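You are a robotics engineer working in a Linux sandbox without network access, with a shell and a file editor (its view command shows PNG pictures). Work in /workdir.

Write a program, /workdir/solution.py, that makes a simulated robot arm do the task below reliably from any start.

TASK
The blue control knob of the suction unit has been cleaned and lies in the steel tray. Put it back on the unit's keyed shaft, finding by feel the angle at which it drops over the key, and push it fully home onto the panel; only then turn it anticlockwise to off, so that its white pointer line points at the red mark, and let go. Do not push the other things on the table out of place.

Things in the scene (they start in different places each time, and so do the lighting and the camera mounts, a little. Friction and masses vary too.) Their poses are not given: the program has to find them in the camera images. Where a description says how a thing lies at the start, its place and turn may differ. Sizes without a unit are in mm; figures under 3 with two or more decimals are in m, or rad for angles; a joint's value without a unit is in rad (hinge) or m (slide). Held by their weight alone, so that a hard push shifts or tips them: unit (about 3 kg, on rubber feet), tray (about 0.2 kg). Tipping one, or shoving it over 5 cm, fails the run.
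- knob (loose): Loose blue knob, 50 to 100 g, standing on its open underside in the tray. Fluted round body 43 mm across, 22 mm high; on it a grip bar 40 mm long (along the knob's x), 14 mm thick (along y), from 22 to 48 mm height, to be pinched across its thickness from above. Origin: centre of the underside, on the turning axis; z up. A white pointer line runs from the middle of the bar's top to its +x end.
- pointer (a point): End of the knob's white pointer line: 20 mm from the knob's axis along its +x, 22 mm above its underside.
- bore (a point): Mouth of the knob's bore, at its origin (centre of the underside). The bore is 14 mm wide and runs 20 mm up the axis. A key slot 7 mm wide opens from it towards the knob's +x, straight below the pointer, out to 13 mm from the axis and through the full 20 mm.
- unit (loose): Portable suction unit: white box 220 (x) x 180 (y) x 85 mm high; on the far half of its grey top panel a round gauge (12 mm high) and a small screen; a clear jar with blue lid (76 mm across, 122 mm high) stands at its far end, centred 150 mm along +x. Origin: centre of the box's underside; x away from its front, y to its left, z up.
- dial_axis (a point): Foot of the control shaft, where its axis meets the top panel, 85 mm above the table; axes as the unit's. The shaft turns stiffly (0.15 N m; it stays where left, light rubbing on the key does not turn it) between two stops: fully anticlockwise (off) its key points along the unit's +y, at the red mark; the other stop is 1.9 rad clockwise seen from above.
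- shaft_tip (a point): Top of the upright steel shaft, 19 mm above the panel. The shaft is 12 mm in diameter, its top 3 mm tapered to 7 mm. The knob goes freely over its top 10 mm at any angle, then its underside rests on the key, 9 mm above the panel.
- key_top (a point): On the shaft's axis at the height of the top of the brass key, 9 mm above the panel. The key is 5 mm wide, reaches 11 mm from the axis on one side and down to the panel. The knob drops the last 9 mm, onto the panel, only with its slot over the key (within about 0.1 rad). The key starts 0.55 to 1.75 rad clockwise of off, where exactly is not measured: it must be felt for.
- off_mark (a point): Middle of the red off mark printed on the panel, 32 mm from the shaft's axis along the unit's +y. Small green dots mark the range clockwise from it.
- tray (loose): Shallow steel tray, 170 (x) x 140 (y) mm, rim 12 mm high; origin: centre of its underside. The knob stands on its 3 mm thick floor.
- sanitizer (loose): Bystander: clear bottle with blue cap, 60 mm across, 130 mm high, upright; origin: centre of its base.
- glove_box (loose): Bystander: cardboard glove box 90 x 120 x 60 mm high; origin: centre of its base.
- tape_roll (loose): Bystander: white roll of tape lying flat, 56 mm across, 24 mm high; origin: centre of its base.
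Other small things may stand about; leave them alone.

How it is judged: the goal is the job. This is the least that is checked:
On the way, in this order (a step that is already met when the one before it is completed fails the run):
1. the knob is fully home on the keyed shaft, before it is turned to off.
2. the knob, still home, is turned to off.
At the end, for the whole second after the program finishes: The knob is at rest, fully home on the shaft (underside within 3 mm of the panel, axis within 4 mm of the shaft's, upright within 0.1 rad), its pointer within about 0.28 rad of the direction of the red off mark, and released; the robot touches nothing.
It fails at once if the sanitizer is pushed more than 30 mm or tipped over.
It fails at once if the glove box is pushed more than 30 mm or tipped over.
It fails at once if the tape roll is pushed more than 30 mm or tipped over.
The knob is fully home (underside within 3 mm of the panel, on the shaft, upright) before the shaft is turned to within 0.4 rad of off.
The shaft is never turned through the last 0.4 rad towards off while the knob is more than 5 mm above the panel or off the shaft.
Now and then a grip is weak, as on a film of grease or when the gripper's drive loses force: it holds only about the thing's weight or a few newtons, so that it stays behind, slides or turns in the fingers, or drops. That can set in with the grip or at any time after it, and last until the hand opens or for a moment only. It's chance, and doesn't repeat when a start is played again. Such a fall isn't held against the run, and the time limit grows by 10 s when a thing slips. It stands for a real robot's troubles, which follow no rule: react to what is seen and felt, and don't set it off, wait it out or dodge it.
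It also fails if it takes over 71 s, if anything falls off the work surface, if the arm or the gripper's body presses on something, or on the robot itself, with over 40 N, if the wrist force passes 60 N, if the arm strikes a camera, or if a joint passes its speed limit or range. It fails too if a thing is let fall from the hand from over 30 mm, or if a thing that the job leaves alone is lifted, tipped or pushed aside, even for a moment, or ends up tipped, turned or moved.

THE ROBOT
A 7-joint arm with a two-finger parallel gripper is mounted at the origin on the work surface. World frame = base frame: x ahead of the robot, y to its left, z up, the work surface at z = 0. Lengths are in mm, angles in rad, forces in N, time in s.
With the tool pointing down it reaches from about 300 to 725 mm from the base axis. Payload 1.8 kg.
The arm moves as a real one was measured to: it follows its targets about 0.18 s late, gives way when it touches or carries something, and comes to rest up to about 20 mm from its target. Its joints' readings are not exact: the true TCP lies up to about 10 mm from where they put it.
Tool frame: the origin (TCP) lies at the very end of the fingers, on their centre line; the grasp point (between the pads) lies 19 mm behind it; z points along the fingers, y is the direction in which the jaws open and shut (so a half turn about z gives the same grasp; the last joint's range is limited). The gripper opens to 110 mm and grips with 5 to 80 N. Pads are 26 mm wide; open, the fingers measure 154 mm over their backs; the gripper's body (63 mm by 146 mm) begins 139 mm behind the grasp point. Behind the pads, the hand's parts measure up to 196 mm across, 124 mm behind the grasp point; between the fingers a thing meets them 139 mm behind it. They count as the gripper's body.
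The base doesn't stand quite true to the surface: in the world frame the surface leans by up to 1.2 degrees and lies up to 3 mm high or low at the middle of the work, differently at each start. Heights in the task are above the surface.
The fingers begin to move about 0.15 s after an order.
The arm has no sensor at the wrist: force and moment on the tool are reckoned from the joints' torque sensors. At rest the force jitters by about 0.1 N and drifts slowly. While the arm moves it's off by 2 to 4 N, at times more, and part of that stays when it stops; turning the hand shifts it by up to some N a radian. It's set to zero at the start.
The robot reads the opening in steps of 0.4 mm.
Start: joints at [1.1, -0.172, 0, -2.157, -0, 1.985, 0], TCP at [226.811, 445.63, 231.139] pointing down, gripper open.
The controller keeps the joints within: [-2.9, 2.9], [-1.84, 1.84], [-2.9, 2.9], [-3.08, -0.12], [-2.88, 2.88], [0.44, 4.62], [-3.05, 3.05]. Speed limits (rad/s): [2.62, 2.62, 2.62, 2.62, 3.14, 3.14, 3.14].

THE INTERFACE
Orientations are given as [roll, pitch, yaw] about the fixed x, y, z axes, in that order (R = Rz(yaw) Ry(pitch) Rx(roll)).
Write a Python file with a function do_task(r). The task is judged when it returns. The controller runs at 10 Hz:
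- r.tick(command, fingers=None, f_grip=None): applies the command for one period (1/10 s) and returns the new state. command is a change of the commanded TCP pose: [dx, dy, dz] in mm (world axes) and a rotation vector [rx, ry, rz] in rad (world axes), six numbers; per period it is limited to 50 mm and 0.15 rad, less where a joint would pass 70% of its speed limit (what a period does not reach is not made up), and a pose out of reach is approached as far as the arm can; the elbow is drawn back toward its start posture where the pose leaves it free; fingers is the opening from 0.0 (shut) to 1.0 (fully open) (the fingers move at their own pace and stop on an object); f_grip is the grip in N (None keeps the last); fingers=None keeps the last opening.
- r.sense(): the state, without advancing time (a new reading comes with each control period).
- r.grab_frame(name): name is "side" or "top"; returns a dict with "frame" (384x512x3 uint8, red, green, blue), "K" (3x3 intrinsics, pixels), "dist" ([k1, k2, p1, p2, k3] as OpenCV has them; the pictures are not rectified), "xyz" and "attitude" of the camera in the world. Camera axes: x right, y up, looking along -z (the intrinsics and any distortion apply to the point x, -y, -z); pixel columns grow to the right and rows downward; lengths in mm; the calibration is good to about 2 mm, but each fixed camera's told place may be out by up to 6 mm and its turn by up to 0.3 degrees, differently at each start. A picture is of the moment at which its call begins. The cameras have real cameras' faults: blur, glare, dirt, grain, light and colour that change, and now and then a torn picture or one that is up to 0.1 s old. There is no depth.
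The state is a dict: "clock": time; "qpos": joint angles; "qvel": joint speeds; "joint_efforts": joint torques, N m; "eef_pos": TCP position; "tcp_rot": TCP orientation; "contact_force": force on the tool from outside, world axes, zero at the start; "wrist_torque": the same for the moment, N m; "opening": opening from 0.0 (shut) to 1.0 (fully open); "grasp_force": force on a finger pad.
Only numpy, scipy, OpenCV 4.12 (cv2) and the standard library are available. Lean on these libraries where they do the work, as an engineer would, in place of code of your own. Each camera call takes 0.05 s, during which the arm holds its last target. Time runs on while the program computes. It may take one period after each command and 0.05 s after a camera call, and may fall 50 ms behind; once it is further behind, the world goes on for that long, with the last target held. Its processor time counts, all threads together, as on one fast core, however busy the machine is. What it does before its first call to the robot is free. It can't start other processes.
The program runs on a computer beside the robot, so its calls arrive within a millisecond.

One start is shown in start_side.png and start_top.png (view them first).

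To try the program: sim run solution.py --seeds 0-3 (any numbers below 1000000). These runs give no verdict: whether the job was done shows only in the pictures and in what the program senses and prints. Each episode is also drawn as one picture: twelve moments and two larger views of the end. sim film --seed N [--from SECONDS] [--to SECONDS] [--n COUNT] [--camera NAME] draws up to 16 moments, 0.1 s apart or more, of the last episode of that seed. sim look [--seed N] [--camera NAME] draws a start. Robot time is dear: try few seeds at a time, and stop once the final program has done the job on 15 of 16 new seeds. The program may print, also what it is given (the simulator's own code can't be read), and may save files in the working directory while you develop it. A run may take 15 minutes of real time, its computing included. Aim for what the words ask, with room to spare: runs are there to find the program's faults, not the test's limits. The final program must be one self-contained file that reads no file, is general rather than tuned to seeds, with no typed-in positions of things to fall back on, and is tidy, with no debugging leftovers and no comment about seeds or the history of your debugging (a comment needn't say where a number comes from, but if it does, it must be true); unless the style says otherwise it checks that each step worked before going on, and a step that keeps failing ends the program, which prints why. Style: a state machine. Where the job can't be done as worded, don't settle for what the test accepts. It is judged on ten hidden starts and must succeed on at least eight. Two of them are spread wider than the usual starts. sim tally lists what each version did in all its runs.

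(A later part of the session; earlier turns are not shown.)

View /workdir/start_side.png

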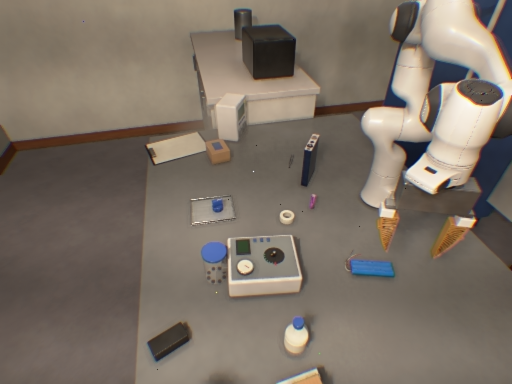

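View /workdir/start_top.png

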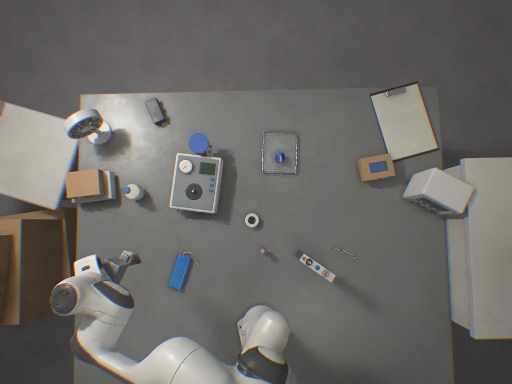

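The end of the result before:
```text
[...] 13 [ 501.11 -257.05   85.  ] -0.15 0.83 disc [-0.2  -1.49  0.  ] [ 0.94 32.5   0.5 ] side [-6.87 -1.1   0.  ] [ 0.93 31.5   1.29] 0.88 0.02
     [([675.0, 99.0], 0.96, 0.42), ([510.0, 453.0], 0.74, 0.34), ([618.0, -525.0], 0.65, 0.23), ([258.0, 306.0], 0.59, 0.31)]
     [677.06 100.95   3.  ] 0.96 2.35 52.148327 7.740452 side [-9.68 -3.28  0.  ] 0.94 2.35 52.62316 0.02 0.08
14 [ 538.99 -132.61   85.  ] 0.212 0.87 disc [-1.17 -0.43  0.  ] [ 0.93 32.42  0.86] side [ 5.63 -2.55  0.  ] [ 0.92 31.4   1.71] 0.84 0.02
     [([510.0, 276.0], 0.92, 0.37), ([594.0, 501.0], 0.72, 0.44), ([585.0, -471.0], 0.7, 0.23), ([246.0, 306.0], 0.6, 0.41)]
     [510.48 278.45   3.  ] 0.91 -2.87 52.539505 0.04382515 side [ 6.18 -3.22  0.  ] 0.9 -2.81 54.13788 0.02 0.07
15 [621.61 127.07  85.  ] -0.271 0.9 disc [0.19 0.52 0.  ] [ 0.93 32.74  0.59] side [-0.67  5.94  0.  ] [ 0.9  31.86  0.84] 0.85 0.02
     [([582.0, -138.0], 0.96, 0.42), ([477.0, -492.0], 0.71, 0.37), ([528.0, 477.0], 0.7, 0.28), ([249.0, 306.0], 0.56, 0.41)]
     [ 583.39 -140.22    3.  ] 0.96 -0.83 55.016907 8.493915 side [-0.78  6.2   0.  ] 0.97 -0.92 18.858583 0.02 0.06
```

```bash
cd /workdir; cat > h.py <<'E'
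import pickle,sys
LOG=[];PICS=[]
class A:
    def __init__(s,r):
        s.r=r; s.s=r.sense(); s.p=np.array(s.s['eef_pos']); s.yaw=s.s['tcp_rot'][2]; s.tag=''
    def tick(s,p=None,yaw=None,rot=(0,0),**k):
        p=s.p if p is None else np.array(p,float); yaw=s.yaw if yaw is None else yaw
        s.s=s.r.tick([*(p-s.p),*rot,yaw-s.yaw],**k); s.p=p.copy(); s.yaw=yaw
        LOG.append(dict(s.s,cmd=p.copy(),cyaw=yaw,tag=s.tag))
    def go(s,p,yaw=None,v=250,w=1.0,**k):
        p0,y0=s.p.copy(),s.yaw; yaw=y0 if yaw is None else yaw; p=np.array(p,float)
        n=int(max(np.linalg.norm(p-p0)/v,abs(yaw-y0)/w)*15)+1
        for i in range(1,n+1):
            u=i/n; u=u*u*(3-2*u); s.tick(p0+(p-p0)*u,y0+(yaw-y0)*u,**k)
    def wait(s,n,**k):
        for i in range(n): s.tick(**k)
    def look(s,n,k=3):
        sh=[s.r.grab_frame(n) for i in range(k)]; PICS.append((s.tag,n,sh,s.r.sense())); return View(sh)
    def servo(s,p,n,g=.3):
        for i in range(n): s.tick(s.p+g*(p-s.s['eef_pos']))
def percept(a):
    top=a.look('top',5); side=a.look('side',5)
    d,uy,_=find_unit(top); d=find_disc(top,d,uy)[0]
    base=knob_candidates(top,3)[0][0]; ys=np.arange(-np.pi,np.pi,.03)
    for it in range(2):
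        y=ys[pointer_scores(top,base,ys).argmax()]; base,q=fit_knob(top,base,y)
    return top,side,d,uy,base,y
def dump(name,key,**k): pickle.dump((LOG,PICS,k),open(f'data/{name}_{key}.pkl','wb'))
E
cat > e1b.py <<'E'
def do_task(r):
    a=A(r); top,side,d,uy,base,y=percept(a); key=int(base[0])
    print(key,d,uy,base,y)
    q1=np.arctan2(base[1],base[0]); y=q1+np.clip(wrap(y-q1),-2.9,2.9)
    try:
        a.tag='go'; a.go([*base[:2],200],y,fingers=.33); a.go([*base[:2],75]); a.tag='rest'; a.wait(10)
        a.tag='servo'; a.servo(np.array([*base[:2],75]),20); a.look('side'); a.look('top')
        for ax in range(3):
            a.tag='ramp%d'%ax; p0=a.p.copy(); e=np.eye(3)[ax]
            for u in np.r_[np.arange(0,12,1.),np.arange(12,-12,-1.),np.arange(-12,0.1,1.)]: a.tick(p0+e*u)
        a.tag='up'; a.go(a.p+[0,0,100],fingers=0); t=d+turn(uy)@[-45,0,0]
        a.go([*t[:2],170],uy+1.57); a.go([*t[:2],115]); a.servo(np.array([*t[:2],115]),10); a.look('side')
        a.tag='touch'; f0=a.s['contact_force'].copy()
        for i in range(70):
            a.tick(a.p+[0,0,-1.])
            if a.s['contact_force'][2]-f0[2]>15: break
        a.wait(5); a.look('side'); a.tag='slide'
        p0=a.p.copy()
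        for u in np.r_[np.arange(0,16,1.),np.arange(16,0,-1.)]: a.tick(p0+[0,u,0])
        a.tag='untouch'
        for i in range(25): a.tick(a.p+[0,0,1.])
        a.tag='yaw'; a.go(a.p+[0,0,20]); a.wait(5)
        for i in range(30): a.tick(yaw=a.yaw-.04)
        a.wait(5)
        for i in range(30): a.tick(yaw=a.yaw+.04)
        a.wait(5)
    finally: dump('e1',key,d=d,uy=uy,base=base,y=y)
E
cat vision.py h.py e1b.py > e1.py; sim run e1.py --seeds 0-1; ls pics data
```

```text
seed 0: ran (50.33 s, 0.42 s of it while the program computed)
  peaks (forces smoothed over 0.04 s; joint_speed as a share of its limit): {'wrist_N': 16.67, 'joint_speed': 0.38}
  printed:
    692 [497.14347182 244.00453313  85.        ] -0.2828494134167855 [ 692.76681568 -122.04688616    3.        ] 2.9184073464101674
seed 1: ran (48.61 s, 0.51 s of it while the program computed)
  peaks (forces smoothed over 0.04 s; joint_speed as a share of its limit): {'wrist_N': 18.7, 'joint_speed': 0.4}
  printed:
    500 [ 460.56719157 -169.73499613   85.        ] 0.26746644103194994 [500.20711614 346.27070573   3.        ] 2.108407346410173
seed 0 drawn, picture: /workdir/pics/film_18_0.png
seed 1 drawn, picture: /workdir/pics/film_18_1.png
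2 run
data:
e1_500.pkl
e1_692.pkl
s0.pkl
s1.pkl
s10.pkl
s11.pkl
s12.pkl
s13.pkl
s14.pkl
s15.pkl
s2.pkl
s3.pkl
s4.pkl
s5.pkl
s6.pkl
s7.pkl
s8.pkl
s9.pkl

pics:
film_18_0.png
film_18_1.png
```

```bash
cd /workdir; python3 -c "import matplotlib; print(matplotlib.__version__)"; cat > pl.py <<'E'
import pickle,sys,numpy as np
L,P,k=pickle.load(open(sys.argv[1],'rb'))
tags=sys.argv[2].split(',') if len(sys.argv)>2 and sys.argv[2]!='all' else None
st=int(sys.argv[3]) if len(sys.argv)>3 else 1
f=lambda v,n=1,w=6:' '.join(f'{x:{w}.{n}f}' for x in v)
for i,s in enumerate(L):
    if (tags is None or s['tag'] in tags) and i%st==0:
        rp=s['tcp_rot']
        print(f"{s['clock']:5.1f} {s['tag'][:7]:7s} p",f(s['eef_pos']),'|c-p',f(s['cmd']-s['eef_pos'],1,5),'|F',f(s['contact_force'],1,5),'|M',f(s['wrist_torque'],2,5),'|r',f([(rp[0]%(2*np.pi))-np.pi,rp[1],rp[2],(s['cyaw']-rp[2]+np.pi)%(2*np.pi)-np.pi],3),'|g',f([s['opening']*110,s['grasp_force']],1,4))
E
python3 pl.py data/e1_692.pkl go,rest,servo,ramp0,ramp1,ramp2,up 3;python3 pl.py data/e1_692.pkl touch,slide,untouch,yaw 2
```

View /workdir/pics/film_18_0.png

```text
  1.0 go      p  226.8  445.7  230.0 |c-p   0.7  -0.8  -0.0 |F   0.3  -0.1  -0.1 |M -0.04 -0.00 -0.01 |r  0.000  0.002  1.100  0.002 |g 110.0  0.0
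  1.3 go      p  227.6  445.2  229.9 |c-p   9.7 -12.1  -0.5 |F  -0.9   0.2   0.6 |M  0.05  0.14  0.01 |r  0.000  0.002  1.104  0.033 |g 39.9  0.0
  1.6 go      p  242.0  432.8  226.0 |c-p  15.2 -24.0   2.1 |F  -0.5   1.5  -0.6 |M  0.24  0.03 -0.04 |r  0.006  0.010  1.148  0.058 |g 36.4  0.0
  1.9 go      p  267.7  404.3  223.8 |c-p  17.9 -30.3   2.4 |F  -0.5   1.3  -1.2 |M  0.18  0.03 -0.03 |r  0.010  0.014  1.227  0.079 |g 36.4  0.0
  2.2 go      p  299.7  364.1  223.1 |c-p  21.4 -33.2   0.9 |F  -3.1   0.8  -0.7 |M  0.11  0.43  0.03 |r  0.013  0.015  1.334  0.094 |g 36.4  0.0
  2.5 go      p  337.0  315.8  221.1 |c-p  24.7 -34.3   0.2 |F  -2.3   0.8   0.3 |M  0.13  0.34  0.00 |r  0.018  0.014  1.464  0.106 |g 36.4  0.0
  2.8 go      p  377.2  261.9  218.7 |c-p  28.7 -34.3  -0.2 |F  -3.1   0.1   0.7 |M -0.01  0.49  0.04 |r  0.025  0.010  1.610  0.114 |g 36.4  0.0
  3.1 go      p  415.4  205.0  216.2 |c-p  36.7 -33.7  -0.7 |F  -3.7  -0.7  -1.3 |M -0.22  0.49  0.05 |r  0.023 -0.007  1.768  0.118 |g 36.4  0.0
  3.4 go      p  455.6  147.0  213.6 |c-p  42.9 -32.3  -1.0 |F  -4.6  -0.6  -0.8 |M -0.19  0.68  0.01 |r  0.014 -0.015  1.933  0.115 |g 36.4  0.0
  3.7 go      p  500.3   89.5  211.0 |c-p  43.3 -29.7  -1.4 |F  -5.1  -0.8  -1.0 |M -0.20  0.71 -0.01 |r  0.012 -0.007  2.097  0.108 |g 36.4  0.0
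  4.0 go      p  545.2   38.1  207.9 |c-p  40.4 -29.5  -1.0 |F  -4.9  -0.0  -0.4 |M -0.11  0.77 -0.10 |r  0.004 -0.007  2.250  0.102 |g 36.4  0.0
  4.3 go      p  590.9  -12.3  204.2 |c-p  32.0 -24.6   0.3 |F  -6.9  -1.6  -1.1 |M -0.34  1.09 -0.11 |r -0.006  0.008  2.388  0.094 |g 36.4  0.0
  4.6 go      p  626.3  -55.6  201.1 |c-p  27.6 -19.0   1.4 |F  -6.3  -2.5  -0.2 |M -0.50  1.03 -0.09 |r  0.001  0.013  2.509  0.081 |g 36.4  0.0
  4.9 go      p  654.4  -89.6  198.5 |c-p  22.3 -13.0   2.5 |F  -5.6  -1.8  -1.0 |M -0.35  0.88 -0.14 |r  0.009  0.011  2.607  0.063 |g 36.4  0.0
  5.2 go      p  675.0 -113.3  196.1 |c-p  15.1  -5.5   4.0 |F  -5.9  -3.3   0.6 |M -0.67  0.98 -0.13 |r  0.013  0.008  2.675  0.042 |g 36.4  0.0
  5.5 go      p  687.4 -121.7  194.4 |c-p   5.4  -0.3   0.2 |F  -5.7  -4.2  -0.2 |M -0.77  0.93 -0.10 |r  0.004  0.005  2.705  0.021 |g 36.4  0.0
  5.8 go      p  687.4 -118.7  178.4 |c-p   5.4  -3.3 -40.9 |F  -6.1  -2.9   1.4 |M -0.59  0.99 -0.10 |r -0.002 -0.014  2.710  0.016 |g 36.4  0.0
  6.1 go      p  689.7 -119.6  111.7 |c-p   3.0  -2.4 -31.4 |F  -5.4  -3.8  -0.8 |M -0.78  0.81 -0.06 |r  0.002 -0.020  2.711  0.015 |g 36.4  0.0
  6.4 rest    p  687.2 -120.1   66.8 |c-p   5.5  -2.0   8.2 |F  -5.9  -3.5  -0.5 |M -0.76  0.91 -0.07 |r  0.007 -0.029  2.715  0.011 |g 36.4  0.0
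  6.7 rest    p  688.0 -120.7   66.6 |c-p   4.8  -1.4   8.4 |F  -5.7  -2.9   0.4 |M -0.63  0.88 -0.10 |r  0.006 -0.027  2.720  0.005 |g 36.4  0.0
  7.0 rest    p  688.0 -120.7   66.4 |c-p   4.8  -1.3   8.6 |F  -6.3  -2.8  -0.0 |M -0.63  0.97 -0.13 |r  0.005 -0.027  2.726 -0.000 |g 36.4  0.0
  7.3 servo   p  688.0 -120.8   66.5 |c-p   6.2  -1.7  11.1 |F  -6.1  -2.8   0.0 |M -0.61  0.93 -0.12 |r  0.004 -0.028  2.731 -0.005 |g 36.4  0.0
  7.6 servo   p  690.7 -121.4   70.4 |c-p   7.5  -2.1  14.3 |F  -5.2  -2.5  -1.3 |M -0.54  0.72 -0.09 |r  0.001 -0.021  2.736 -0.010 |g 36.4  0.0
  7.9 servo   p  697.0 -122.8   76.6 |c-p   0.8  -0.8  10.1 |F  -5.0  -3.2  -0.8 |M -0.65  0.72 -0.07 |r -0.003 -0.008  2.739 -0.014 |g 36.4  0.0
  8.2 servo   p  697.2 -123.1   76.7 |c-p  -3.4   0.3   8.3 |F  -5.3  -3.3  -0.3 |M -0.65  0.83 -0.08 |r -0.003 -0.008  2.741 -0.016 |g 36.4  0.0
  8.5 servo   p  697.0 -122.9   76.4 |c-p  -7.1   1.1   7.2 |F  -5.4  -3.5  -0.1 |M -0.72  0.83 -0.08 |r -0.002 -0.009  2.741 -0.016 |g 36.4  0.0
  8.8 servo   p  692.9 -122.1   74.8 |c-p  -5.8   0.9   8.0 |F  -5.3  -3.2  -0.4 |M -0.66  0.79 -0.06 |r -0.001 -0.015  2.741 -0.015 |g 36.4  0.0
  9.1 servo   p  690.2 -121.5   75.2 |c-p  -2.0   0.0   7.8 |F  -6.1  -4.1  -0.0 |M -0.84  0.93 -0.04 |r -0.001 -0.018  2.741 -0.015 |g 36.4  0.0
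  9.7 ramp0   p  690.2 -121.4   75.3 |c-p  -0.2  -0.2   7.6 |F  -5.9  -4.5  -0.1 |M -0.92  0.89 -0.04 |r -0.001 -0.018  2.741 -0.016 |g 36.4  0.0
 10.0 ramp0   p  690.2 -120.9   75.2 |c-p   2.7  -0.7   7.7 |F  -6.2  -4.8   0.1 |M -0.98  0.97 -0.05 |r -0.001 -0.018  2.741 -0.016 |g 36.4  0.0
 10.3 ramp0   p  690.3 -120.2   75.2 |c-p   5.7  -1.4   7.7 |F  -5.8  -4.6   0.6 |M -0.95  0.90 -0.03 |r -0.002 -0.018  2.741 -0.016 |g 36.4  0.0
 10.6 ramp0   p  690.9 -119.7   75.7 |c-p   8.0  -1.9   7.2 |F  -5.9  -4.3   0.5 |M -0.90  0.93 -0.05 |r -0.002 -0.017  2.742 -0.016 |g 36.4  0.0
 10.9 ramp0   p  693.4 -119.5   77.9 |c-p   6.6  -2.1   5.0 |F  -6.3  -3.5   0.0 |M -0.75  1.00 -0.10 |r -0.003 -0.013  2.742 -0.016 |g 36.4  0.0
 11.2 ramp0   p  693.7 -119.8   78.3 |c-p   3.2  -1.8   4.6 |F  -6.1  -3.7  -0.5 |M -0.74  0.95 -0.09 |r -0.003 -0.012  2.742 -0.016 |g 36.4  0.0
 11.5 ramp0   p  693.6 -120.6   78.3 |c-p   0.4  -1.1   4.6 |F  -6.5  -3.4  -0.9 |M -0.68  0.99 -0.11 |r -0.003 -0.012  2.741 -0.016 |g 36.4  0.0
 11.8 ramp0   p  693.4 -121.1   78.3 |c-p  -2.5  -0.5   4.7 |F  -5.9  -3.2  -0.7 |M -0.66  0.91 -0.11 |r -0.003 -0.012  2.741 -0.016 |g 36.4  0.0
 12.1 ramp0   p  692.1 -121.5   77.0 |c-p  -4.2  -0.1   5.9 |F  -5.2  -3.5  -0.7 |M -0.71  0.78 -0.05 |r -0.002 -0.014  2.741 -0.015 |g 36.4  0.0
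 12.4 ramp0   p  689.5 -121.7   75.0 |c-p  -4.6   0.1   7.9 |F  -5.9  -3.0  -0.4 |M -0.65  0.91 -0.10 |r -0.001 -0.019  2.741 -0.015 |g 36.4  0.0
 12.7 ramp0   p  685.9 -121.6   75.2 |c-p  -4.0  -0.0   7.7 |F  -4.9  -2.9  -0.2 |M -0.63  0.71 -0.06 |r -0.001 -0.023  2.740 -0.015 |g 36.4  0.0
 13.0 ramp0   p  681.7 -121.4   75.7 |c-p  -2.8  -0.3   7.2 |F  -4.6  -4.0   0.1 |M -0.80  0.67 -0.02 |r  0.000 -0.027  2.740 -0.014 |g 36.4  0.0
 13.3 ramp0   p  678.6 -121.3   75.7 |c-p  -0.6  -0.3   7.2 |F  -5.7  -4.5  -0.0 |M -0.90  0.83 -0.02 |r  0.000 -0.028  2.739 -0.014 |g 36.4  0.0
 13.6 ramp0   p  677.9 -120.9   75.9 |c-p   3.0  -0.7   7.0 |F  -6.0  -4.1   0.1 |M -0.84  0.90 -0.04 |r  0.000 -0.028  2.740 -0.015 |g 36.4  0.0
 13.9 ramp0   p  678.0 -120.2   75.9 |c-p   5.9  -1.4   7.0 |F  -6.0  -3.9   0.2 |M -0.80  0.93 -0.07 |r -0.000 -0.028  2.741 -0.015 |g 36.4  0.0
 14.2 ramp0   p  678.1 -119.6   75.9 |c-p   8.8  -2.0   7.0 |F  -6.4  -3.5   0.2 |M -0.75  0.97 -0.09 |r -0.000 -0.028  2.741 -0.016 |g 36.4  0.0
 14.5 ramp1   p  678.9 -119.2   76.6 |c-p  10.0  -2.4   6.3 |F  -6.5  -4.0   0.4 |M -0.84  0.98 -0.08 |r -0.000 -0.027  2.741 -0.016 |g 36.4  0.0
 14.8 ramp1   p  679.9 -118.3   77.3 |c-p   9.0  -0.4   5.6 |F  -6.1  -4.1  -0.5 |M -0.84  0.90 -0.06 |r -0.001 -0.025  2.741 -0.016 |g 36.4  0.0
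 15.1 ramp1   p  680.4 -115.4   77.3 |c-p   8.5  -0.2   5.6 |F  -6.7  -4.2   0.1 |M -0.86  1.03 -0.08 |r -0.002 -0.025  2.741 -0.015 |g 36.4  0.0
 15.4 ramp1   p  680.8 -112.9   77.3 |c-p   8.1   0.3   5.6 |F  -6.1  -4.8  -0.3 |M -0.96  0.93 -0.05 |r -0.004 -0.026  2.741 -0.015 |g 36.4  0.0
 15.7 ramp1   p  681.2 -110.4   77.3 |c-p   7.7   0.7   5.6 |F  -5.0  -4.2  -0.4 |M -0.85  0.71 -0.02 |r -0.005 -0.026  2.740 -0.015 |g 36.4  0.0
 16.0 ramp1   p  681.4 -109.1   77.3 |c-p   7.5  -3.5   5.6 |F  -5.8  -3.7  -0.4 |M -0.76  0.87 -0.05 |r -0.005 -0.026  2.740 -0.015 |g 36.4  0.0
 16.3 ramp1   p  681.3 -109.5   77.3 |c-p   7.6  -6.1   5.6 |F  -6.4  -3.5  -0.2 |M -0.73  0.96 -0.08 |r -0.005 -0.026  2.740 -0.015 |g 36.4  0.0
 16.6 ramp1   p  680.9 -112.1   77.3 |c-p   8.0  -6.5   5.6 |F  -5.8  -2.7  -0.7 |M -0.58  0.85 -0.09 |r -0.004 -0.026  2.737 -0.011 |g 36.4  0.0
 16.9 ramp1   p  680.4 -115.0   77.3 |c-p   8.5  -6.6   5.6 |F  -5.1  -3.3  -0.8 |M -0.68  0.72 -0.06 |r -0.004 -0.026  2.733 -0.007 |g 36.4  0.0
 17.2 ramp1   p  680.1 -117.7   77.4 |c-p   8.8  -6.9   5.5 |F  -5.6  -3.3  -0.2 |M -0.68  0.84 -0.09 |r -0.004 -0.026  2.729 -0.004 |g 36.4  0.0
 17.5 ramp1   p  680.1 -120.6   77.9 |c-p   8.8  -7.1   5.1 |F  -6.2  -4.6  -1.1 |M -0.90  0.89 -0.02 |r -0.004 -0.025  2.726 -0.000 |g 36.4  0.0
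 17.8 ramp1   p  680.0 -123.4   78.3 |c-p   8.9  -7.2   4.7 |F  -6.7  -2.9  -1.0 |M -0.60  1.03 -0.14 |r -0.004 -0.024  2.722  0.004 |g 36.4  0.0
 18.1 ramp1   p  679.9 -126.3   78.7 |c-p   9.0  -7.4   4.3 |F  -5.3  -2.5  -0.2 |M -0.59  0.78 -0.07 |r -0.003 -0.023  2.718  0.007 |g 36.4  0.0
 18.4 ramp1   p  679.9 -127.8   78.9 |c-p   9.1  -2.9   4.0 |F  -5.6  -3.6  -0.4 |M -0.75  0.82 -0.06 |r -0.003 -0.022  2.717  0.009 |g 36.4  0.0
 18.7 ramp1   p  679.9 -127.7   78.9 |c-p   9.1   0.1   4.0 |F  -5.8  -3.6  -0.5 |M -0.74  0.86 -0.05 |r -0.003 -0.022  2.717  0.009 |g 36.4  0.0
 19.0 ramp1   p  680.3 -125.5   78.9 |c-p   8.7   0.9   4.0 |F  -4.9  -4.7  -0.6 |M -0.92  0.70  0.00 |r -0.004 -0.022  2.719  0.006 |g 36.4  0.0
 19.3 ramp1   p  680.8 -122.5   78.9 |c-p   8.1   0.9   4.0 |F  -5.7  -3.8  -0.8 |M -0.78  0.85 -0.04 |r -0.005 -0.023  2.724  0.002 |g 36.4  0.0
 19.6 ramp2   p  681.2 -120.6   78.9 |c-p   7.8  -1.0   6.0 |F  -4.9  -3.3  -0.4 |M -0.72  0.73 -0.06 |r -0.005 -0.023  2.726 -0.001 |g 36.4  0.0
 19.9 ramp2   p  681.6 -120.7   79.3 |c-p   7.4  -0.9   8.7 |F  -5.1  -3.4  -0.2 |M -0.72  0.77 -0.05 |r -0.005 -0.022  2.726 -0.001 |g 36.4  0.0
 20.2 ramp2   p  683.6 -121.1   81.2 |c-p   5.4  -0.6   9.7 |F  -5.8  -2.9  -0.4 |M -0.62  0.89 -0.09 |r -0.006 -0.018  2.726 -0.001 |g 36.4  0.0
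 20.5 ramp2   p  685.6 -121.4   83.2 |c-p   3.3  -0.2  10.7 |F  -4.8  -3.9  -0.8 |M -0.78  0.72 -0.04 |r -0.007 -0.013  2.726 -0.001 |g 36.4  0.0
 20.8 ramp2   p  687.2 -121.7   84.8 |c-p   1.7   0.1   8.1 |F  -5.3  -3.3  -0.2 |M -0.66  0.82 -0.07 |r -0.008 -0.010  2.726 -0.001 |g 36.4  0.0
 21.1 ramp2   p  687.2 -121.7   84.8 |c-p   1.7   0.1   5.1 |F  -5.5  -3.2  -0.4 |M -0.68  0.84 -0.07 |r -0.008 -0.010  2.726 -0.001 |g 36.4  0.0
 21.4 ramp2   p  687.2 -121.7   84.8 |c-p   1.7   0.1   2.1 |F  -5.3  -3.0  -0.3 |M -0.65  0.83 -0.06 |r -0.008 -0.010  2.726 -0.001 |g 36.4  0.0
 21.7 ramp2   p  687.1 -121.7   84.3 |c-p   1.9   0.1  -0.4 |F  -5.4  -3.0  -0.3 |M -0.64  0.85 -0.08 |r -0.008 -0.011  2.726 -0.001 |g 36.4  0.0
 22.0 ramp2   p  686.0 -121.5   81.4 |c-p   2.9  -0.1  -0.5 |F  -5.6  -2.9   0.4 |M -0.66  0.89 -0.08 |r -0.007 -0.015  2.726 -0.001 |g 36.4  0.0
 22.3 ramp2   p  685.0 -121.3   78.6 |c-p   3.9  -0.3  -0.7 |F  -5.5  -3.0  -0.0 |M -0.65  0.84 -0.08 |r -0.006 -0.019  2.726 -0.001 |g 36.4  0.0
 22.6 ramp2   p  684.1 -121.1   75.9 |c-p   4.9  -0.5  -1.0 |F  -5.3  -3.2  -0.0 |M -0.67  0.81 -0.06 |r -0.005 -0.022  2.726 -0.001 |g 36.4  0.0
 22.9 ramp2   p  683.1 -121.0   73.2 |c-p   5.9  -0.7  -1.3 |F  -5.1  -2.9   0.2 |M -0.66  0.78 -0.06 |r -0.004 -0.026  2.726 -0.001 |g 36.4  0.0
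 23.2 ramp2   p  682.7 -120.9   70.8 |c-p   6.2  -0.7   2.1 |F  -5.9  -3.3   0.3 |M -0.77  0.90 -0.05 |r -0.004 -0.028  2.726 -0.001 |g 36.4  0.0
 23.5 ramp2   p  682.7 -120.9   70.7 |c-p   6.2  -0.7   5.2 |F  -5.9  -3.4   0.6 |M -0.76  0.89 -0.07 |r -0.004 -0.028  2.726 -0.001 |g 36.4  0.0
 23.8 ramp2   p  682.7 -120.9   70.7 |c-p   6.2  -0.7   8.2 |F  -5.8  -3.7   0.4 |M -0.80  0.90 -0.05 |r -0.004 -0.028  2.726 -0.001 |g 36.4  0.0
 24.1 ramp2   p  682.8 -120.9   70.9 |c-p   6.1  -0.7  11.0 |F  -5.7  -3.8  -0.1 |M -0.78  0.86 -0.05 |r -0.004 -0.028  2.726 -0.001 |g 36.4  0.0
 24.4 up      p  684.5 -121.2   74.8 |c-p   4.4  -0.4  34.0 |F  -6.2  -4.3  -0.5 |M -0.90  0.98 -0.03 |r -0.005 -0.022  2.726 -0.001 |g 27.3  0.0
 24.7 up      p  691.1 -122.1  119.9 |c-p  -2.2   0.5  55.7 |F  -7.0  -3.4  -0.7 |M -0.73  1.09 -0.13 |r -0.009 -0.007  2.727 -0.002 |g  0.4  0.0
 25.0 up      p  690.9 -121.6  180.5 |c-p  -5.6   5.9   2.3 |F  -5.1  -4.4   0.7 |M -0.82  0.80 -0.04 |r -0.013  0.006  2.729 -0.026 |g  0.4  0.0
 25.3 up      p  686.6 -110.1  176.9 |c-p -18.9  22.5   4.9 |F  -5.7  -3.1   0.1 |M -0.68  0.94 -0.12 |r -0.010 -0.007  2.681 -0.085 |g  0.4  0.0
 25.6 up      p  666.0  -71.5  173.1 |c-p -26.7  29.8   7.1 |F  -5.3  -3.4   0.6 |M -0.72  0.83 -0.03 |r  0.003 -0.030  2.549 -0.127 |g  0.4  0.0
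 25.9 up      p  635.4  -18.1  174.5 |c-p -31.7  33.7   3.7 |F  -5.0  -2.9   0.9 |M -0.63  0.77  0.02 |r  0.011 -0.030  2.357 -0.153 |g  0.4  0.0
 26.2 up      p  596.1   44.8  172.8 |c-p -31.2  33.2   3.3 |F  -4.5  -1.4  -0.0 |M -0.37  0.64  0.02 |r  0.021 -0.030  2.131 -0.164 |g  0.4  0.0
 26.5 up      p  553.9  109.0  171.1 |c-p -27.2  30.4   2.9 |F  -3.3  -0.1  -0.8 |M -0.16  0.40  0.01 |r  0.031 -0.023  1.894 -0.161 |g  0.4  0.0
 26.8 up      p  514.3  167.3  169.5 |c-p -21.2  26.2   2.6 |F  -3.2  -1.2  -0.2 |M -0.29  0.44  0.10 |r  0.035 -0.008  1.672 -0.145 |g  0.4  0.0
 27.1 up      p  482.1  214.6  168.1 |c-p -14.2  19.5   2.7 |F  -2.1  -0.1  -1.2 |M -0.09  0.19  0.05 |r  0.031  0.005  1.486 -0.113 |g  0.4  0.0
 27.4 up      p  460.8  246.2  167.1 |c-p  -6.0   8.9   3.0 |F  -1.2   0.6   0.5 |M  0.05  0.14 -0.00 |r  0.027  0.013  1.359 -0.066 |g  0.4  0.0
 27.7 up      p  453.8  257.5  164.9 |c-p   0.1  -0.9 -22.4 |F  -1.9   0.2   0.5 |M -0.03  0.24  0.05 |r  0.022  0.012  1.311 -0.024 |g  0.4  0.0
 28.0 up      p  450.7  256.2  128.9 |c-p   3.6   0.2 -22.9 |F  -0.9   0.2  -0.0 |M  0.01  0.13 -0.00 |r  0.017  0.002  1.303 -0.016 |g  0.4  0.0
 28.3 up      p  449.3  256.1  100.2 |c-p   9.0   0.8   4.6 |F  -1.0   0.3   0.0 |M  0.04  0.15  0.01 |r  0.028  0.004  1.301 -0.014 |g  0.4  0.0
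 28.6 up      p  454.0  257.2  102.8 |c-p   7.8   0.2  15.6 |F  -0.8   0.6  -1.0 |M  0.02  0.04 -0.01 |r  0.022 -0.001  1.298 -0.011 |g  0.4  0.0
 28.9 up      p  463.0  261.1  112.8 |c-p  -4.6  -5.7  13.5 |F  -1.6   0.4  -0.1 |M  0.01  0.25  0.03 |r  0.006 -0.015  1.297 -0.010 |g  0.4  0.0
 29.3 touch   p  462.4  260.5  119.0 |c-p  -3.9  -5.1   5.3 |F  -1.3  -0.2  -0.8 |M -0.12  0.20  0.05 |r  0.003 -0.015  1.298 -0.011 |g  0.4  0.0
 29.5 touch   p  462.4  260.4  119.0 |c-p  -4.0  -5.0   3.3 |F  -1.2  -0.3  -1.2 |M -0.16  0.17  0.05 |r  0.003 -0.015  1.298 -0.010 |g  0.4  0.0
 29.7 touch   p  462.5  260.3  118.9 |c-p  -4.0  -4.9   1.4 |F  -1.5  -0.1  -1.2 |M -0.13  0.19  0.05 |r  0.003 -0.015  1.297 -0.010 |g  0.4  0.0
 29.9 touch   p  462.0  260.0  118.5 |c-p  -3.6  -4.6  -0.2 |F  -1.7   0.8  -0.7 |M  0.01  0.23  0.02 |r  0.004 -0.014  1.297 -0.010 |g  0.4  0.0
 30.1 touch   p  460.7  259.2  117.3 |c-p  -2.3  -3.8  -1.0 |F  -1.0   0.1  -0.2 |M -0.07  0.17  0.04 |r  0.006 -0.012  1.297 -0.010 |g  0.4  0.0
 30.3 touch   p  459.5  258.5  116.0 |c-p  -1.0  -3.1  -1.7 |F  -0.9   0.7   0.3 |M  0.08  0.14 -0.01 |r  0.007 -0.010  1.297 -0.010 |g  0.4  0.0
 30.5 touch   p  458.3  257.8  114.7 |c-p   0.1  -2.4  -2.4 |F  -0.0   0.5  -0.1 |M  0.01 -0.02 -0.02 |r  0.009 -0.008  1.297 -0.010 |g  0.4  0.0
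 30.7 touch   p  457.4  257.3  113.0 |c-p   1.1  -1.9  -2.7 |F  -0.5   0.6   0.6 |M  0.07  0.10 -0.02 |r  0.012 -0.006  1.297 -0.010 |g  0.4  0.0
 30.9 touch   p  456.5  256.8  111.1 |c-p   1.9  -1.4  -2.8 |F  -0.8   0.3   1.4 |M  0.04  0.16  0.01 |r  0.015 -0.003  1.297 -0.010 |g  0.4  0.0
 31.1 touch   p  455.6  256.3  109.3 |c-p   2.8  -0.9  -3.0 |F  -1.2   0.1   0.6 |M -0.01  0.19  0.02 |r  0.017 -0.001  1.297 -0.010 |g  0.4  0.0
 31.3 touch   p  454.8  255.8  107.6 |c-p   3.6  -0.4  -3.3 |F  -0.1   0.3   0.0 |M  0.01 -0.02  0.00 |r  0.020  0.002  1.297 -0.010 |g  0.4  0.0
 31.5 touch   p  453.9  255.3  105.8 |c-p   4.5   0.0  -3.5 |F  -0.5   0.3   0.2 |M  0.02  0.03 -0.01 |r  0.022  0.004  1.297 -0.010 |g  0.4  0.0
 31.7 touch   p  453.7  255.2  103.9 |c-p   4.7   0.2  -3.6 |F  -0.9   0.3   0.3 |M  0.01  0.10  0.02 |r  0.023  0.005  1.297 -0.010 |g  0.4  0.0
 31.9 touch   p  453.7  255.2  101.9 |c-p   4.7   0.2  -3.6 |F  -0.7   0.3   0.5 |M  0.03  0.10  0.01 |r  0.023  0.005  1.297 -0.010 |g  0.4  0.0
 32.1 touch   p  453.7  255.2   99.8 |c-p   4.7   0.2  -3.5 |F  -0.6   0.4   0.8 |M  0.04  0.06 -0.01 |r  0.023  0.005  1.297 -0.010 |g  0.4  0.0
 32.3 touch   p  453.7  255.2   97.9 |c-p   4.7   0.2  -3.5 |F  -1.1   0.4   0.8 |M  0.04  0.15  0.01 |r  0.023  0.005  1.297 -0.010 |g  0.4  0.0
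 32.5 touch   p  453.7  255.2   95.9 |c-p   4.7   0.2  -3.6 |F  -1.4   0.6   0.1 |M  0.07  0.18  0.02 |r  0.023  0.005  1.297 -0.010 |g  0.4  0.0
 32.7 touch   p  453.7  255.2   93.9 |c-p   4.7   0.2  -3.6 |F  -1.5  -0.4   0.6 |M -0.10  0.23  0.06 |r  0.023  0.005  1.297 -0.010 |g  0.4  0.0
 32.9 touch   p  453.8  255.2   91.8 |c-p   4.7   0.1  -3.5 |F  -2.6   0.1   1.1 |M -0.00  0.45  0.06 |r  0.023  0.005  1.297 -0.010 |g  0.4  0.0
 33.1 touch   p  453.8  255.2   89.8 |c-p   4.6   0.1  -3.5 |F  -2.1   0.5   1.5 |M  0.07  0.39  0.03 |r  0.023  0.005  1.297 -0.010 |g  0.4  0.0
 33.3 touch   p  453.8  255.3   89.1 |c-p   4.6   0.1  -4.8 |F  -2.4   0.3   3.6 |M -0.02  0.58  0.02 |r  0.023  0.005  1.297 -0.010 |g  0.4  1.2
 33.5 touch   p  453.9  255.3   89.1 |c-p   4.6   0.1  -6.8 |F  -2.6   0.4   4.3 |M -0.00  0.64  0.02 |r  0.023  0.005  1.297 -0.010 |g  0.4  1.6
 33.7 touch   p  453.9  255.3   88.9 |c-p   4.5   0.1  -8.6 |F  -2.9   0.2   5.5 |M -0.08  0.77  0.01 |r  0.022  0.005  1.297 -0.010 |g  0.4  2.3
 33.9 touch   p  453.9  255.3   88.8 |c-p   4.5   0.1 -10.5 |F  -3.4  -0.0   7.0 |M -0.14  0.95  0.01 |r  0.022  0.005  1.297 -0.010 |g  0.4  3.1
 34.1 touch   p  453.9  255.3   88.7 |c-p   4.5   0.1 -12.4 |F  -3.9  -0.2   8.5 |M -0.22  1.12  0.03 |r  0.022  0.005  1.297 -0.010 |g  0.4  3.8
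 34.3 touch   p  453.9  255.3   88.6 |c-p   4.5   0.1 -14.3 |F  -4.1  -0.6  10.0 |M -0.32  1.26  0.03 |r  0.022  0.004  1.297 -0.010 |g  0.4  4.5
 34.5 touch   p  453.9  255.3   88.5 |c-p   4.5   0.1 -16.2 |F  -4.5  -0.8  11.4 |M -0.42  1.39  0.04 |r  0.021  0.004  1.297 -0.010 |g  0.4  5.2
 34.7 touch   p  453.9  255.3   88.4 |c-p   4.5   0.1 -18.1 |F  -4.9  -0.9  13.2 |M -0.43  1.57  0.03 |r  0.021  0.004  1.297 -0.010 |g  0.4  6.0
 34.9 touch   p  454.0  255.3   88.3 |c-p   4.5   0.0 -20.0 |F  -5.2  -1.1  14.7 |M -0.53  1.70  0.04 |r  0.021  0.004  1.297 -0.010 |g  0.4  6.7
 35.1 touch   p  454.0  255.4   88.3 |c-p   4.5   0.0 -21.0 |F  -5.5  -1.4  15.8 |M -0.59  1.82  0.05 |r  0.021  0.004  1.297 -0.010 |g  0.4  7.4
 35.3 touch   p  454.0  255.4   88.3 |c-p   4.5   0.0 -20.9 |F  -5.6  -1.4  15.8 |M -0.61  1.85  0.05 |r  0.021  0.004  1.297 -0.010 |g  0.4  7.4
 35.5 touch   p  454.0  255.3   88.2 |c-p   4.5   0.0 -20.9 |F  -5.7  -1.4  15.7 |M -0.61  1.85  0.05 |r  0.021  0.004  1.297 -0.010 |g  0.4  7.4
 35.8 slide   p  454.0  255.4   88.2 |c-p   4.5   1.0 -20.9 |F  -5.7  -1.5  15.7 |M -0.63  1.84  0.06 |r  0.021  0.004  1.297 -0.010 |g  0.4  7.4
 36.0 slide   p  453.9  255.4   88.2 |c-p   4.5   2.9 -20.9 |F  -5.2  -2.5  16.3 |M -0.89  1.74  0.05 |r  0.021  0.004  1.297 -0.010 |g  0.4  7.4
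 36.2 slide   p  453.9  255.5   88.3 |c-p   4.5   4.9 -21.0 |F  -4.5  -3.0  16.1 |M -1.14  1.59  0.06 |r  0.021  0.004  1.298 -0.011 |g  0.4  7.4
 36.4 slide   p  453.9  255.6   88.3 |c-p   4.5   6.8 -21.0 |F  -4.8  -3.6  15.9 |M -1.31  1.54  0.07 |r  0.020  0.005  1.299 -0.011 |g  0.4  7.4
 36.6 slide   p  453.8  255.7   88.3 |c-p   4.6   8.7 -21.0 |F  -4.7  -4.0  16.0 |M -1.48  1.49  0.07 |r  0.019  0.006  1.299 -0.012 |g  0.4  7.5
 36.8 slide   p  453.8  255.8   88.3 |c-p   4.6  10.6 -21.0 |F  -4.3  -4.5  16.3 |M -1.69  1.41  0.07 |r  0.017  0.007  1.299 -0.012 |g  0.4  7.5
 37.0 slide   p  453.8  255.9   88.3 |c-p   4.6  12.5 -21.0 |F  -4.0  -5.0  15.9 |M -1.88  1.30  0.07 |r  0.016  0.009  1.299 -0.012 |g  0.4  7.5
 37.2 slide   p  453.8  256.0   88.3 |c-p   4.6  14.4 -21.0 |F  -3.7  -5.9  16.2 |M -2.07  1.21  0.08 |r  0.015  0.010  1.299 -0.012 |g  0.4  7.6
 37.4 slide   p  453.8  256.0   88.3 |c-p   4.7  14.4 -21.0 |F  -3.2  -6.8  16.4 |M -2.34  1.09  0.12 |r  0.013  0.011  1.299 -0.012 |g  0.4  7.6
 37.6 slide   p  453.8  256.0   88.3 |c-p   4.6  12.4 -21.0 |F  -3.6  -6.3  16.3 |M -2.13  1.22  0.09 |r  0.013  0.011  1.299 -0.012 |g  0.4  7.6
 37.8 slide   p  453.8  255.9   88.3 |c-p   4.6  10.5 -21.0 |F  -4.0  -5.4  16.2 |M -1.88  1.40  0.07 |r  0.013  0.012  1.299 -0.012 |g  0.4  7.6
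 38.0 slide   p  453.9  255.8   88.3 |c-p   4.5   8.6 -21.0 |F  -4.7  -4.7  16.5 |M -1.61  1.53  0.08 |r  0.013  0.012  1.299 -0.011 |g  0.4  7.6
 38.2 slide   p  453.9  255.7   88.3 |c-p   4.5   6.7 -21.0 |F  -5.0  -4.3  16.4 |M -1.43  1.64  0.07 |r  0.013  0.012  1.298 -0.011 |g  0.4  7.6
 38.4 slide   p  454.0  255.7   88.3 |c-p   4.4   4.7 -21.0 |F  -5.0  -3.4  16.5 |M -1.20  1.76  0.06 |r  0.013  0.012  1.298 -0.011 |g  0.4  7.6
 38.6 slide   p  454.0  255.6   88.3 |c-p   4.4   2.8 -21.0 |F  -5.5  -3.0  16.2 |M -0.95  1.91  0.06 |r  0.013  0.012  1.298 -0.011 |g  0.4  7.7
 38.8 slide   p  454.1  255.5   88.3 |c-p   4.4   0.9 -21.0 |F  -5.8  -2.1  16.1 |M -0.72  2.01  0.05 |r  0.013  0.012  1.298 -0.011 |g  0.4  7.7
 39.0 untouch p  454.1  255.5   88.3 |c-p   4.3   0.9 -19.0 |F  -5.8  -1.7  16.2 |M -0.60  2.04  0.04 |r  0.013  0.012  1.298 -0.011 |g  0.4  7.7
 39.2 untouch p  454.1  255.5   88.3 |c-p   4.3   0.9 -17.0 |F  -6.0  -1.7  16.2 |M -0.58  2.05  0.04 |r  0.013  0.012  1.298 -0.011 |g  0.4  7.7
 39.4 untouch p  454.1  255.5   88.3 |c-p   4.3   0.9 -15.0 |F  -5.8  -1.8  15.3 |M -0.61  2.02  0.04 |r  0.013  0.012  1.298 -0.011 |g  0.4  7.2
 39.6 untouch p  454.1  255.5   88.4 |c-p   4.3   0.9 -13.1 |F  -5.7  -1.6  14.2 |M -0.57  2.00  0.03 |r  0.012  0.011  1.298 -0.011 |g  0.4  6.7
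 39.8 untouch p  454.2  255.5   88.5 |c-p   4.2   0.9 -11.2 |F  -5.6  -1.6  13.4 |M -0.57  1.98  0.02 |r  0.012  0.011  1.298 -0.011 |g  0.4  6.2
 40.0 untouch p  454.2  255.5   88.6 |c-p   4.2   0.9  -9.3 |F  -5.6  -1.5  12.1 |M -0.55  1.89  0.02 |r  0.012  0.011  1.298 -0.011 |g  0.4  5.7
 40.2 untouch p  454.2  255.5   88.6 |c-p   4.2   0.9  -7.3 |F  -5.5  -1.4  10.9 |M -0.52  1.84  0.02 |r  0.012  0.011  1.298 -0.011 |g  0.4  5.1
 40.4 untouch p  454.3  255.5   88.7 |c-p   4.1   0.9  -5.4 |F  -5.3  -1.2  10.1 |M -0.48  1.79  0.03 |r  0.012  0.011  1.298 -0.011 |g  0.4  4.6
 40.6 untouch p  454.3  255.5   88.8 |c-p   4.1   0.9  -3.5 |F  -5.0  -0.8   8.8 |M -0.39  1.67 -0.01 |r  0.012  0.011  1.298 -0.011 |g  0.4  4.1
 40.8 untouch p  454.4  255.5   88.9 |c-p   4.1   0.8  -1.6 |F  -4.8  -0.4   7.7 |M -0.29  1.55 -0.01 |r  0.012  0.011  1.298 -0.011 |g  0.4  3.5
 41.0 untouch p  454.4  255.5   89.0 |c-p   4.0   0.9   0.3 |F  -4.5  -0.0   6.7 |M -0.17  1.38  0.01 |r  0.012  0.011  1.298 -0.011 |g  0.4  2.9
 41.2 untouch p  454.5  255.5   89.1 |c-p   3.9   0.9   2.2 |F  -3.6   0.3   5.2 |M -0.05  1.13 -0.01 |r  0.012  0.011  1.298 -0.010 |g  0.4  2.2
 41.4 yaw     p  454.6  255.5   89.2 |c-p   3.9   0.9  13.1 |F  -2.6   0.8   3.5 |M  0.11  0.78 -0.00 |r  0.011  0.010  1.298 -0.010 |g  0.4  1.5
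 41.6 yaw     p  458.2  256.4   94.1 |c-p   0.2  -0.1  18.2 |F  -1.4   0.9  -1.3 |M  0.09  0.20 -0.02 |r  0.004  0.003  1.296 -0.009 |g  0.4  0.0
 41.8 yaw     p  462.1  258.0  103.4 |c-p  -3.7  -1.6   8.9 |F  -1.4   0.5  -0.2 |M  0.01  0.19  0.03 |r -0.006 -0.006  1.295 -0.008 |g  0.4  0.0
 42.0 yaw     p  462.1  258.0  105.1 |c-p  -3.7  -1.6   7.2 |F  -0.9   0.2  -0.9 |M -0.04  0.14  0.00 |r -0.007 -0.007  1.295 -0.008 |g  0.4  0.0
 42.2 yaw     p  462.2  257.8  105.1 |c-p  -3.8  -1.4   7.2 |F  -0.8   0.2  -1.0 |M -0.05  0.11  0.01 |r -0.007 -0.007  1.284 -0.077 |g  0.4  0.0
 42.4 yaw     p  462.3  257.5  105.1 |c-p  -3.9  -1.1   7.2 |F  -0.8   0.3  -0.6 |M -0.01  0.12  0.00 |r -0.006 -0.007  1.220 -0.093 |g  0.4  0.0
 42.6 yaw     p  462.3  257.5  105.1 |c-p  -3.9  -1.1   7.2 |F  -0.7   0.1  -0.6 |M -0.02  0.10  0.01 |r -0.006 -0.008  1.143 -0.096 |g  0.4  0.0
 42.8 yaw     p  462.4  257.4  105.1 |c-p  -3.9  -1.0   7.2 |F   0.1   1.4   0.2 |M  0.21  0.07 -0.05 |r -0.005 -0.008  1.063 -0.096 |g  0.4  0.0
 43.0 yaw     p  462.4  257.4  105.1 |c-p  -4.0  -1.0   7.2 |F  -0.2   0.4  -0.8 |M  0.04  0.02 -0.02 |r -0.004 -0.009  0.983 -0.096 |g  0.4  0.0
 43.2 yaw     p  462.4  257.4  105.1 |c-p  -4.0  -1.0   7.2 |F   0.2   0.4  -0.3 |M  0.04 -0.02 -0.01 |r -0.004 -0.009  0.903 -0.096 |g  0.4  0.0
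 43.4 yaw     p  462.4  257.4  105.1 |c-p  -4.0  -1.0   7.2 |F  -0.0   0.6  -0.8 |M  0.06  0.01 -0.02 |r -0.003 -0.009  0.823 -0.096 |g  0.4  0.0
 43.6 yaw     p  462.4  257.4  105.1 |c-p  -4.0  -1.0   7.2 |F   0.3  -0.1  -0.7 |M -0.09 -0.08 -0.02 |r -0.002 -0.009  0.743 -0.096 |g  0.4  0.0
 43.8 yaw     p  462.4  257.4  105.1 |c-p  -4.0  -1.0   7.2 |F   1.3  -0.4  -1.2 |M -0.12 -0.22 -0.05 |r -0.001 -0.009  0.663 -0.096 |g  0.4  0.0
 44.0 yaw     p  462.4  257.4  105.1 |c-p  -4.0  -1.0   7.2 |F   1.8  -1.7  -0.4 |M -0.33 -0.28 -0.04 |r -0.001 -0.010  0.583 -0.096 |g  0.4  0.0
 44.2 yaw     p  462.4  257.4  105.1 |c-p  -4.0  -1.0   7.2 |F   1.7  -0.8  -1.0 |M -0.20 -0.28 -0.07 |r -0.000 -0.010  0.503 -0.096 |g  0.4  0.0
 44.4 yaw     p  462.4  257.4  105.1 |c-p  -4.0  -1.0   7.2 |F   1.4  -0.8  -1.0 |M -0.21 -0.25 -0.05 |r  0.001 -0.010  0.423 -0.096 |g  0.4  0.0
 44.6 yaw     p  462.4  257.4  105.1 |c-p  -4.0  -1.0   7.2 |F   1.7  -2.0  -0.3 |M -0.35 -0.30 -0.07 |r  0.001 -0.009  0.343 -0.096 |g  0.4  0.0
 44.8 yaw     p  462.4  257.4  105.1 |c-p  -4.0  -1.0   7.2 |F   2.1  -1.7  -0.9 |M -0.32 -0.38 -0.11 |r  0.002 -0.009  0.263 -0.096 |g  0.4  0.0
 45.0 yaw     p  462.4  257.4  105.1 |c-p  -4.0  -1.0   7.2 |F   3.0  -2.2  -1.2 |M -0.42 -0.50 -0.16 |r  0.003 -0.009  0.183 -0.096 |g  0.4  0.0
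 45.2 yaw     p  462.4  257.4  105.1 |c-p  -3.9  -1.0   7.2 |F   3.2  -3.2  -1.2 |M -0.58 -0.54 -0.17 |r  0.003 -0.009  0.121 -0.034 |g  0.4  0.0
 45.4 yaw     p  462.4  257.3  105.1 |c-p  -4.0  -0.9   7.2 |F   2.4  -2.8  -1.1 |M -0.53 -0.41 -0.13 |r  0.004 -0.009  0.109 -0.022 |g  0.4  0.0
 45.6 yaw     p  462.4  257.3  105.1 |c-p  -4.0  -0.9   7.2 |F   2.5  -3.0  -1.2 |M -0.55 -0.42 -0.14 |r  0.004 -0.009  0.108  0.020 |g  0.4  0.0
 45.8 yaw     p  462.0  258.1  105.1 |c-p  -3.5  -1.8   7.2 |F   2.3  -2.2  -0.7 |M -0.38 -0.38 -0.11 |r  0.003 -0.009  0.129  0.079 |g  0.4  0.0
 46.0 yaw     p  461.8  258.5  105.1 |c-p  -3.4  -2.1   7.2 |F   2.2  -1.3  -1.1 |M -0.27 -0.40 -0.10 |r  0.003 -0.009  0.198  0.089 |g  0.4  0.0
 46.2 yaw     p  461.8  258.5  105.1 |c-p  -3.4  -2.1   7.2 |F   2.2  -2.2  -0.3 |M -0.39 -0.38 -0.11 |r  0.002 -0.009  0.276  0.091 |g  0.4  0.0
 46.4 yaw     p  461.8  258.5  105.1 |c-p  -3.4  -2.1   7.2 |F   1.1  -1.5  -1.6 |M -0.36 -0.18 -0.04 |r  0.001 -0.009  0.356  0.091 |g  0.4  0.0
 46.6 yaw     p  461.8  258.5  105.1 |c-p  -3.4  -2.1   7.2 |F   2.6  -1.8  -0.1 |M -0.28 -0.42 -0.09 |r  0.001 -0.010  0.436  0.091 |g  0.4  0.0
 46.8 yaw     p  461.8  258.5  105.1 |c-p  -3.4  -2.1   7.2 |F   2.7  -0.9  -0.4 |M -0.15 -0.41 -0.12 |r -0.000 -0.010  0.516  0.091 |g  0.4  0.0
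 47.0 yaw     p  461.8  258.5  105.1 |c-p  -3.4  -2.1   7.2 |F   1.9  -0.1  -0.8 |M -0.06 -0.31 -0.09 |r -0.001 -0.009  0.596  0.091 |g  0.4  0.0
 47.2 yaw     p  461.8  258.5  105.1 |c-p  -3.4  -2.1   7.2 |F   0.8  -0.0  -0.6 |M -0.02 -0.13 -0.05 |r -0.002 -0.009  0.676  0.091 |g  0.4  0.0
 47.4 yaw     p  461.8  258.5  105.1 |c-p  -3.4  -2.1   7.2 |F   0.9   0.1  -0.5 |M -0.00 -0.15 -0.05 |r -0.002 -0.009  0.756  0.091 |g  0.4  0.0
 47.6 yaw     p  461.8  258.5  105.1 |c-p  -3.4  -2.1   7.2 |F   0.8  -0.4  -0.9 |M -0.12 -0.14 -0.02 |r -0.003 -0.009  0.836  0.091 |g  0.4  0.0
 47.8 yaw     p  461.8  258.5  105.1 |c-p  -3.4  -2.1   7.2 |F   0.7  -0.1  -0.4 |M -0.07 -0.10 -0.02 |r -0.004 -0.009  0.916  0.091 |g  0.4  0.0
 48.0 yaw     p  461.8  258.5  105.1 |c-p  -3.4  -2.1   7.2 |F   1.5  -0.1  -0.5 |M -0.07 -0.23 -0.03 |r -0.005 -0.008  0.996  0.091 |g  0.4  0.0
 48.2 yaw     p  461.8  258.5  105.1 |c-p  -3.4  -2.1   7.2 |F  -1.3  -0.3  -0.4 |M -0.10  0.22  0.06 |r -0.005 -0.008  1.076  0.091 |g  0.4  0.0
 48.4 yaw     p  461.8  258.5  105.1 |c-p  -3.4  -2.1   7.2 |F  -0.4   0.5  -0.7 |M  0.00  0.01 -0.00 |r -0.006 -0.008  1.156  0.091 |g  0.4  0.0
 48.6 yaw     p  461.8  258.5  105.1 |c-p  -3.4  -2.1   7.2 |F  -1.1   0.5  -0.9 |M  0.01  0.16  0.00 |r -0.006 -0.007  1.235  0.052 |g  0.4  0.0
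 48.8 yaw     p  461.8  258.5  105.1 |c-p  -3.4  -2.1   7.2 |F  -0.6   1.5  -0.1 |M  0.21  0.14 -0.05 |r -0.007 -0.007  1.266  0.021 |g  0.4  0.0
 49.0 yaw     p  461.8  258.5  105.1 |c-p  -3.4  -2.1   7.2 |F  -0.4   1.7  -0.1 |M  0.22  0.12 -0.04 |r -0.007 -0.007  1.271  0.016 |g  0.4  0.0
Traceback (most recent call last):
  File "<string>", line 1, in <module>
    import matplotlib; print(matplotlib.__version__)
    ^^^^^^^^^^^^^^^^^
ModuleNotFoundError: No module named 'matplotlib'
```

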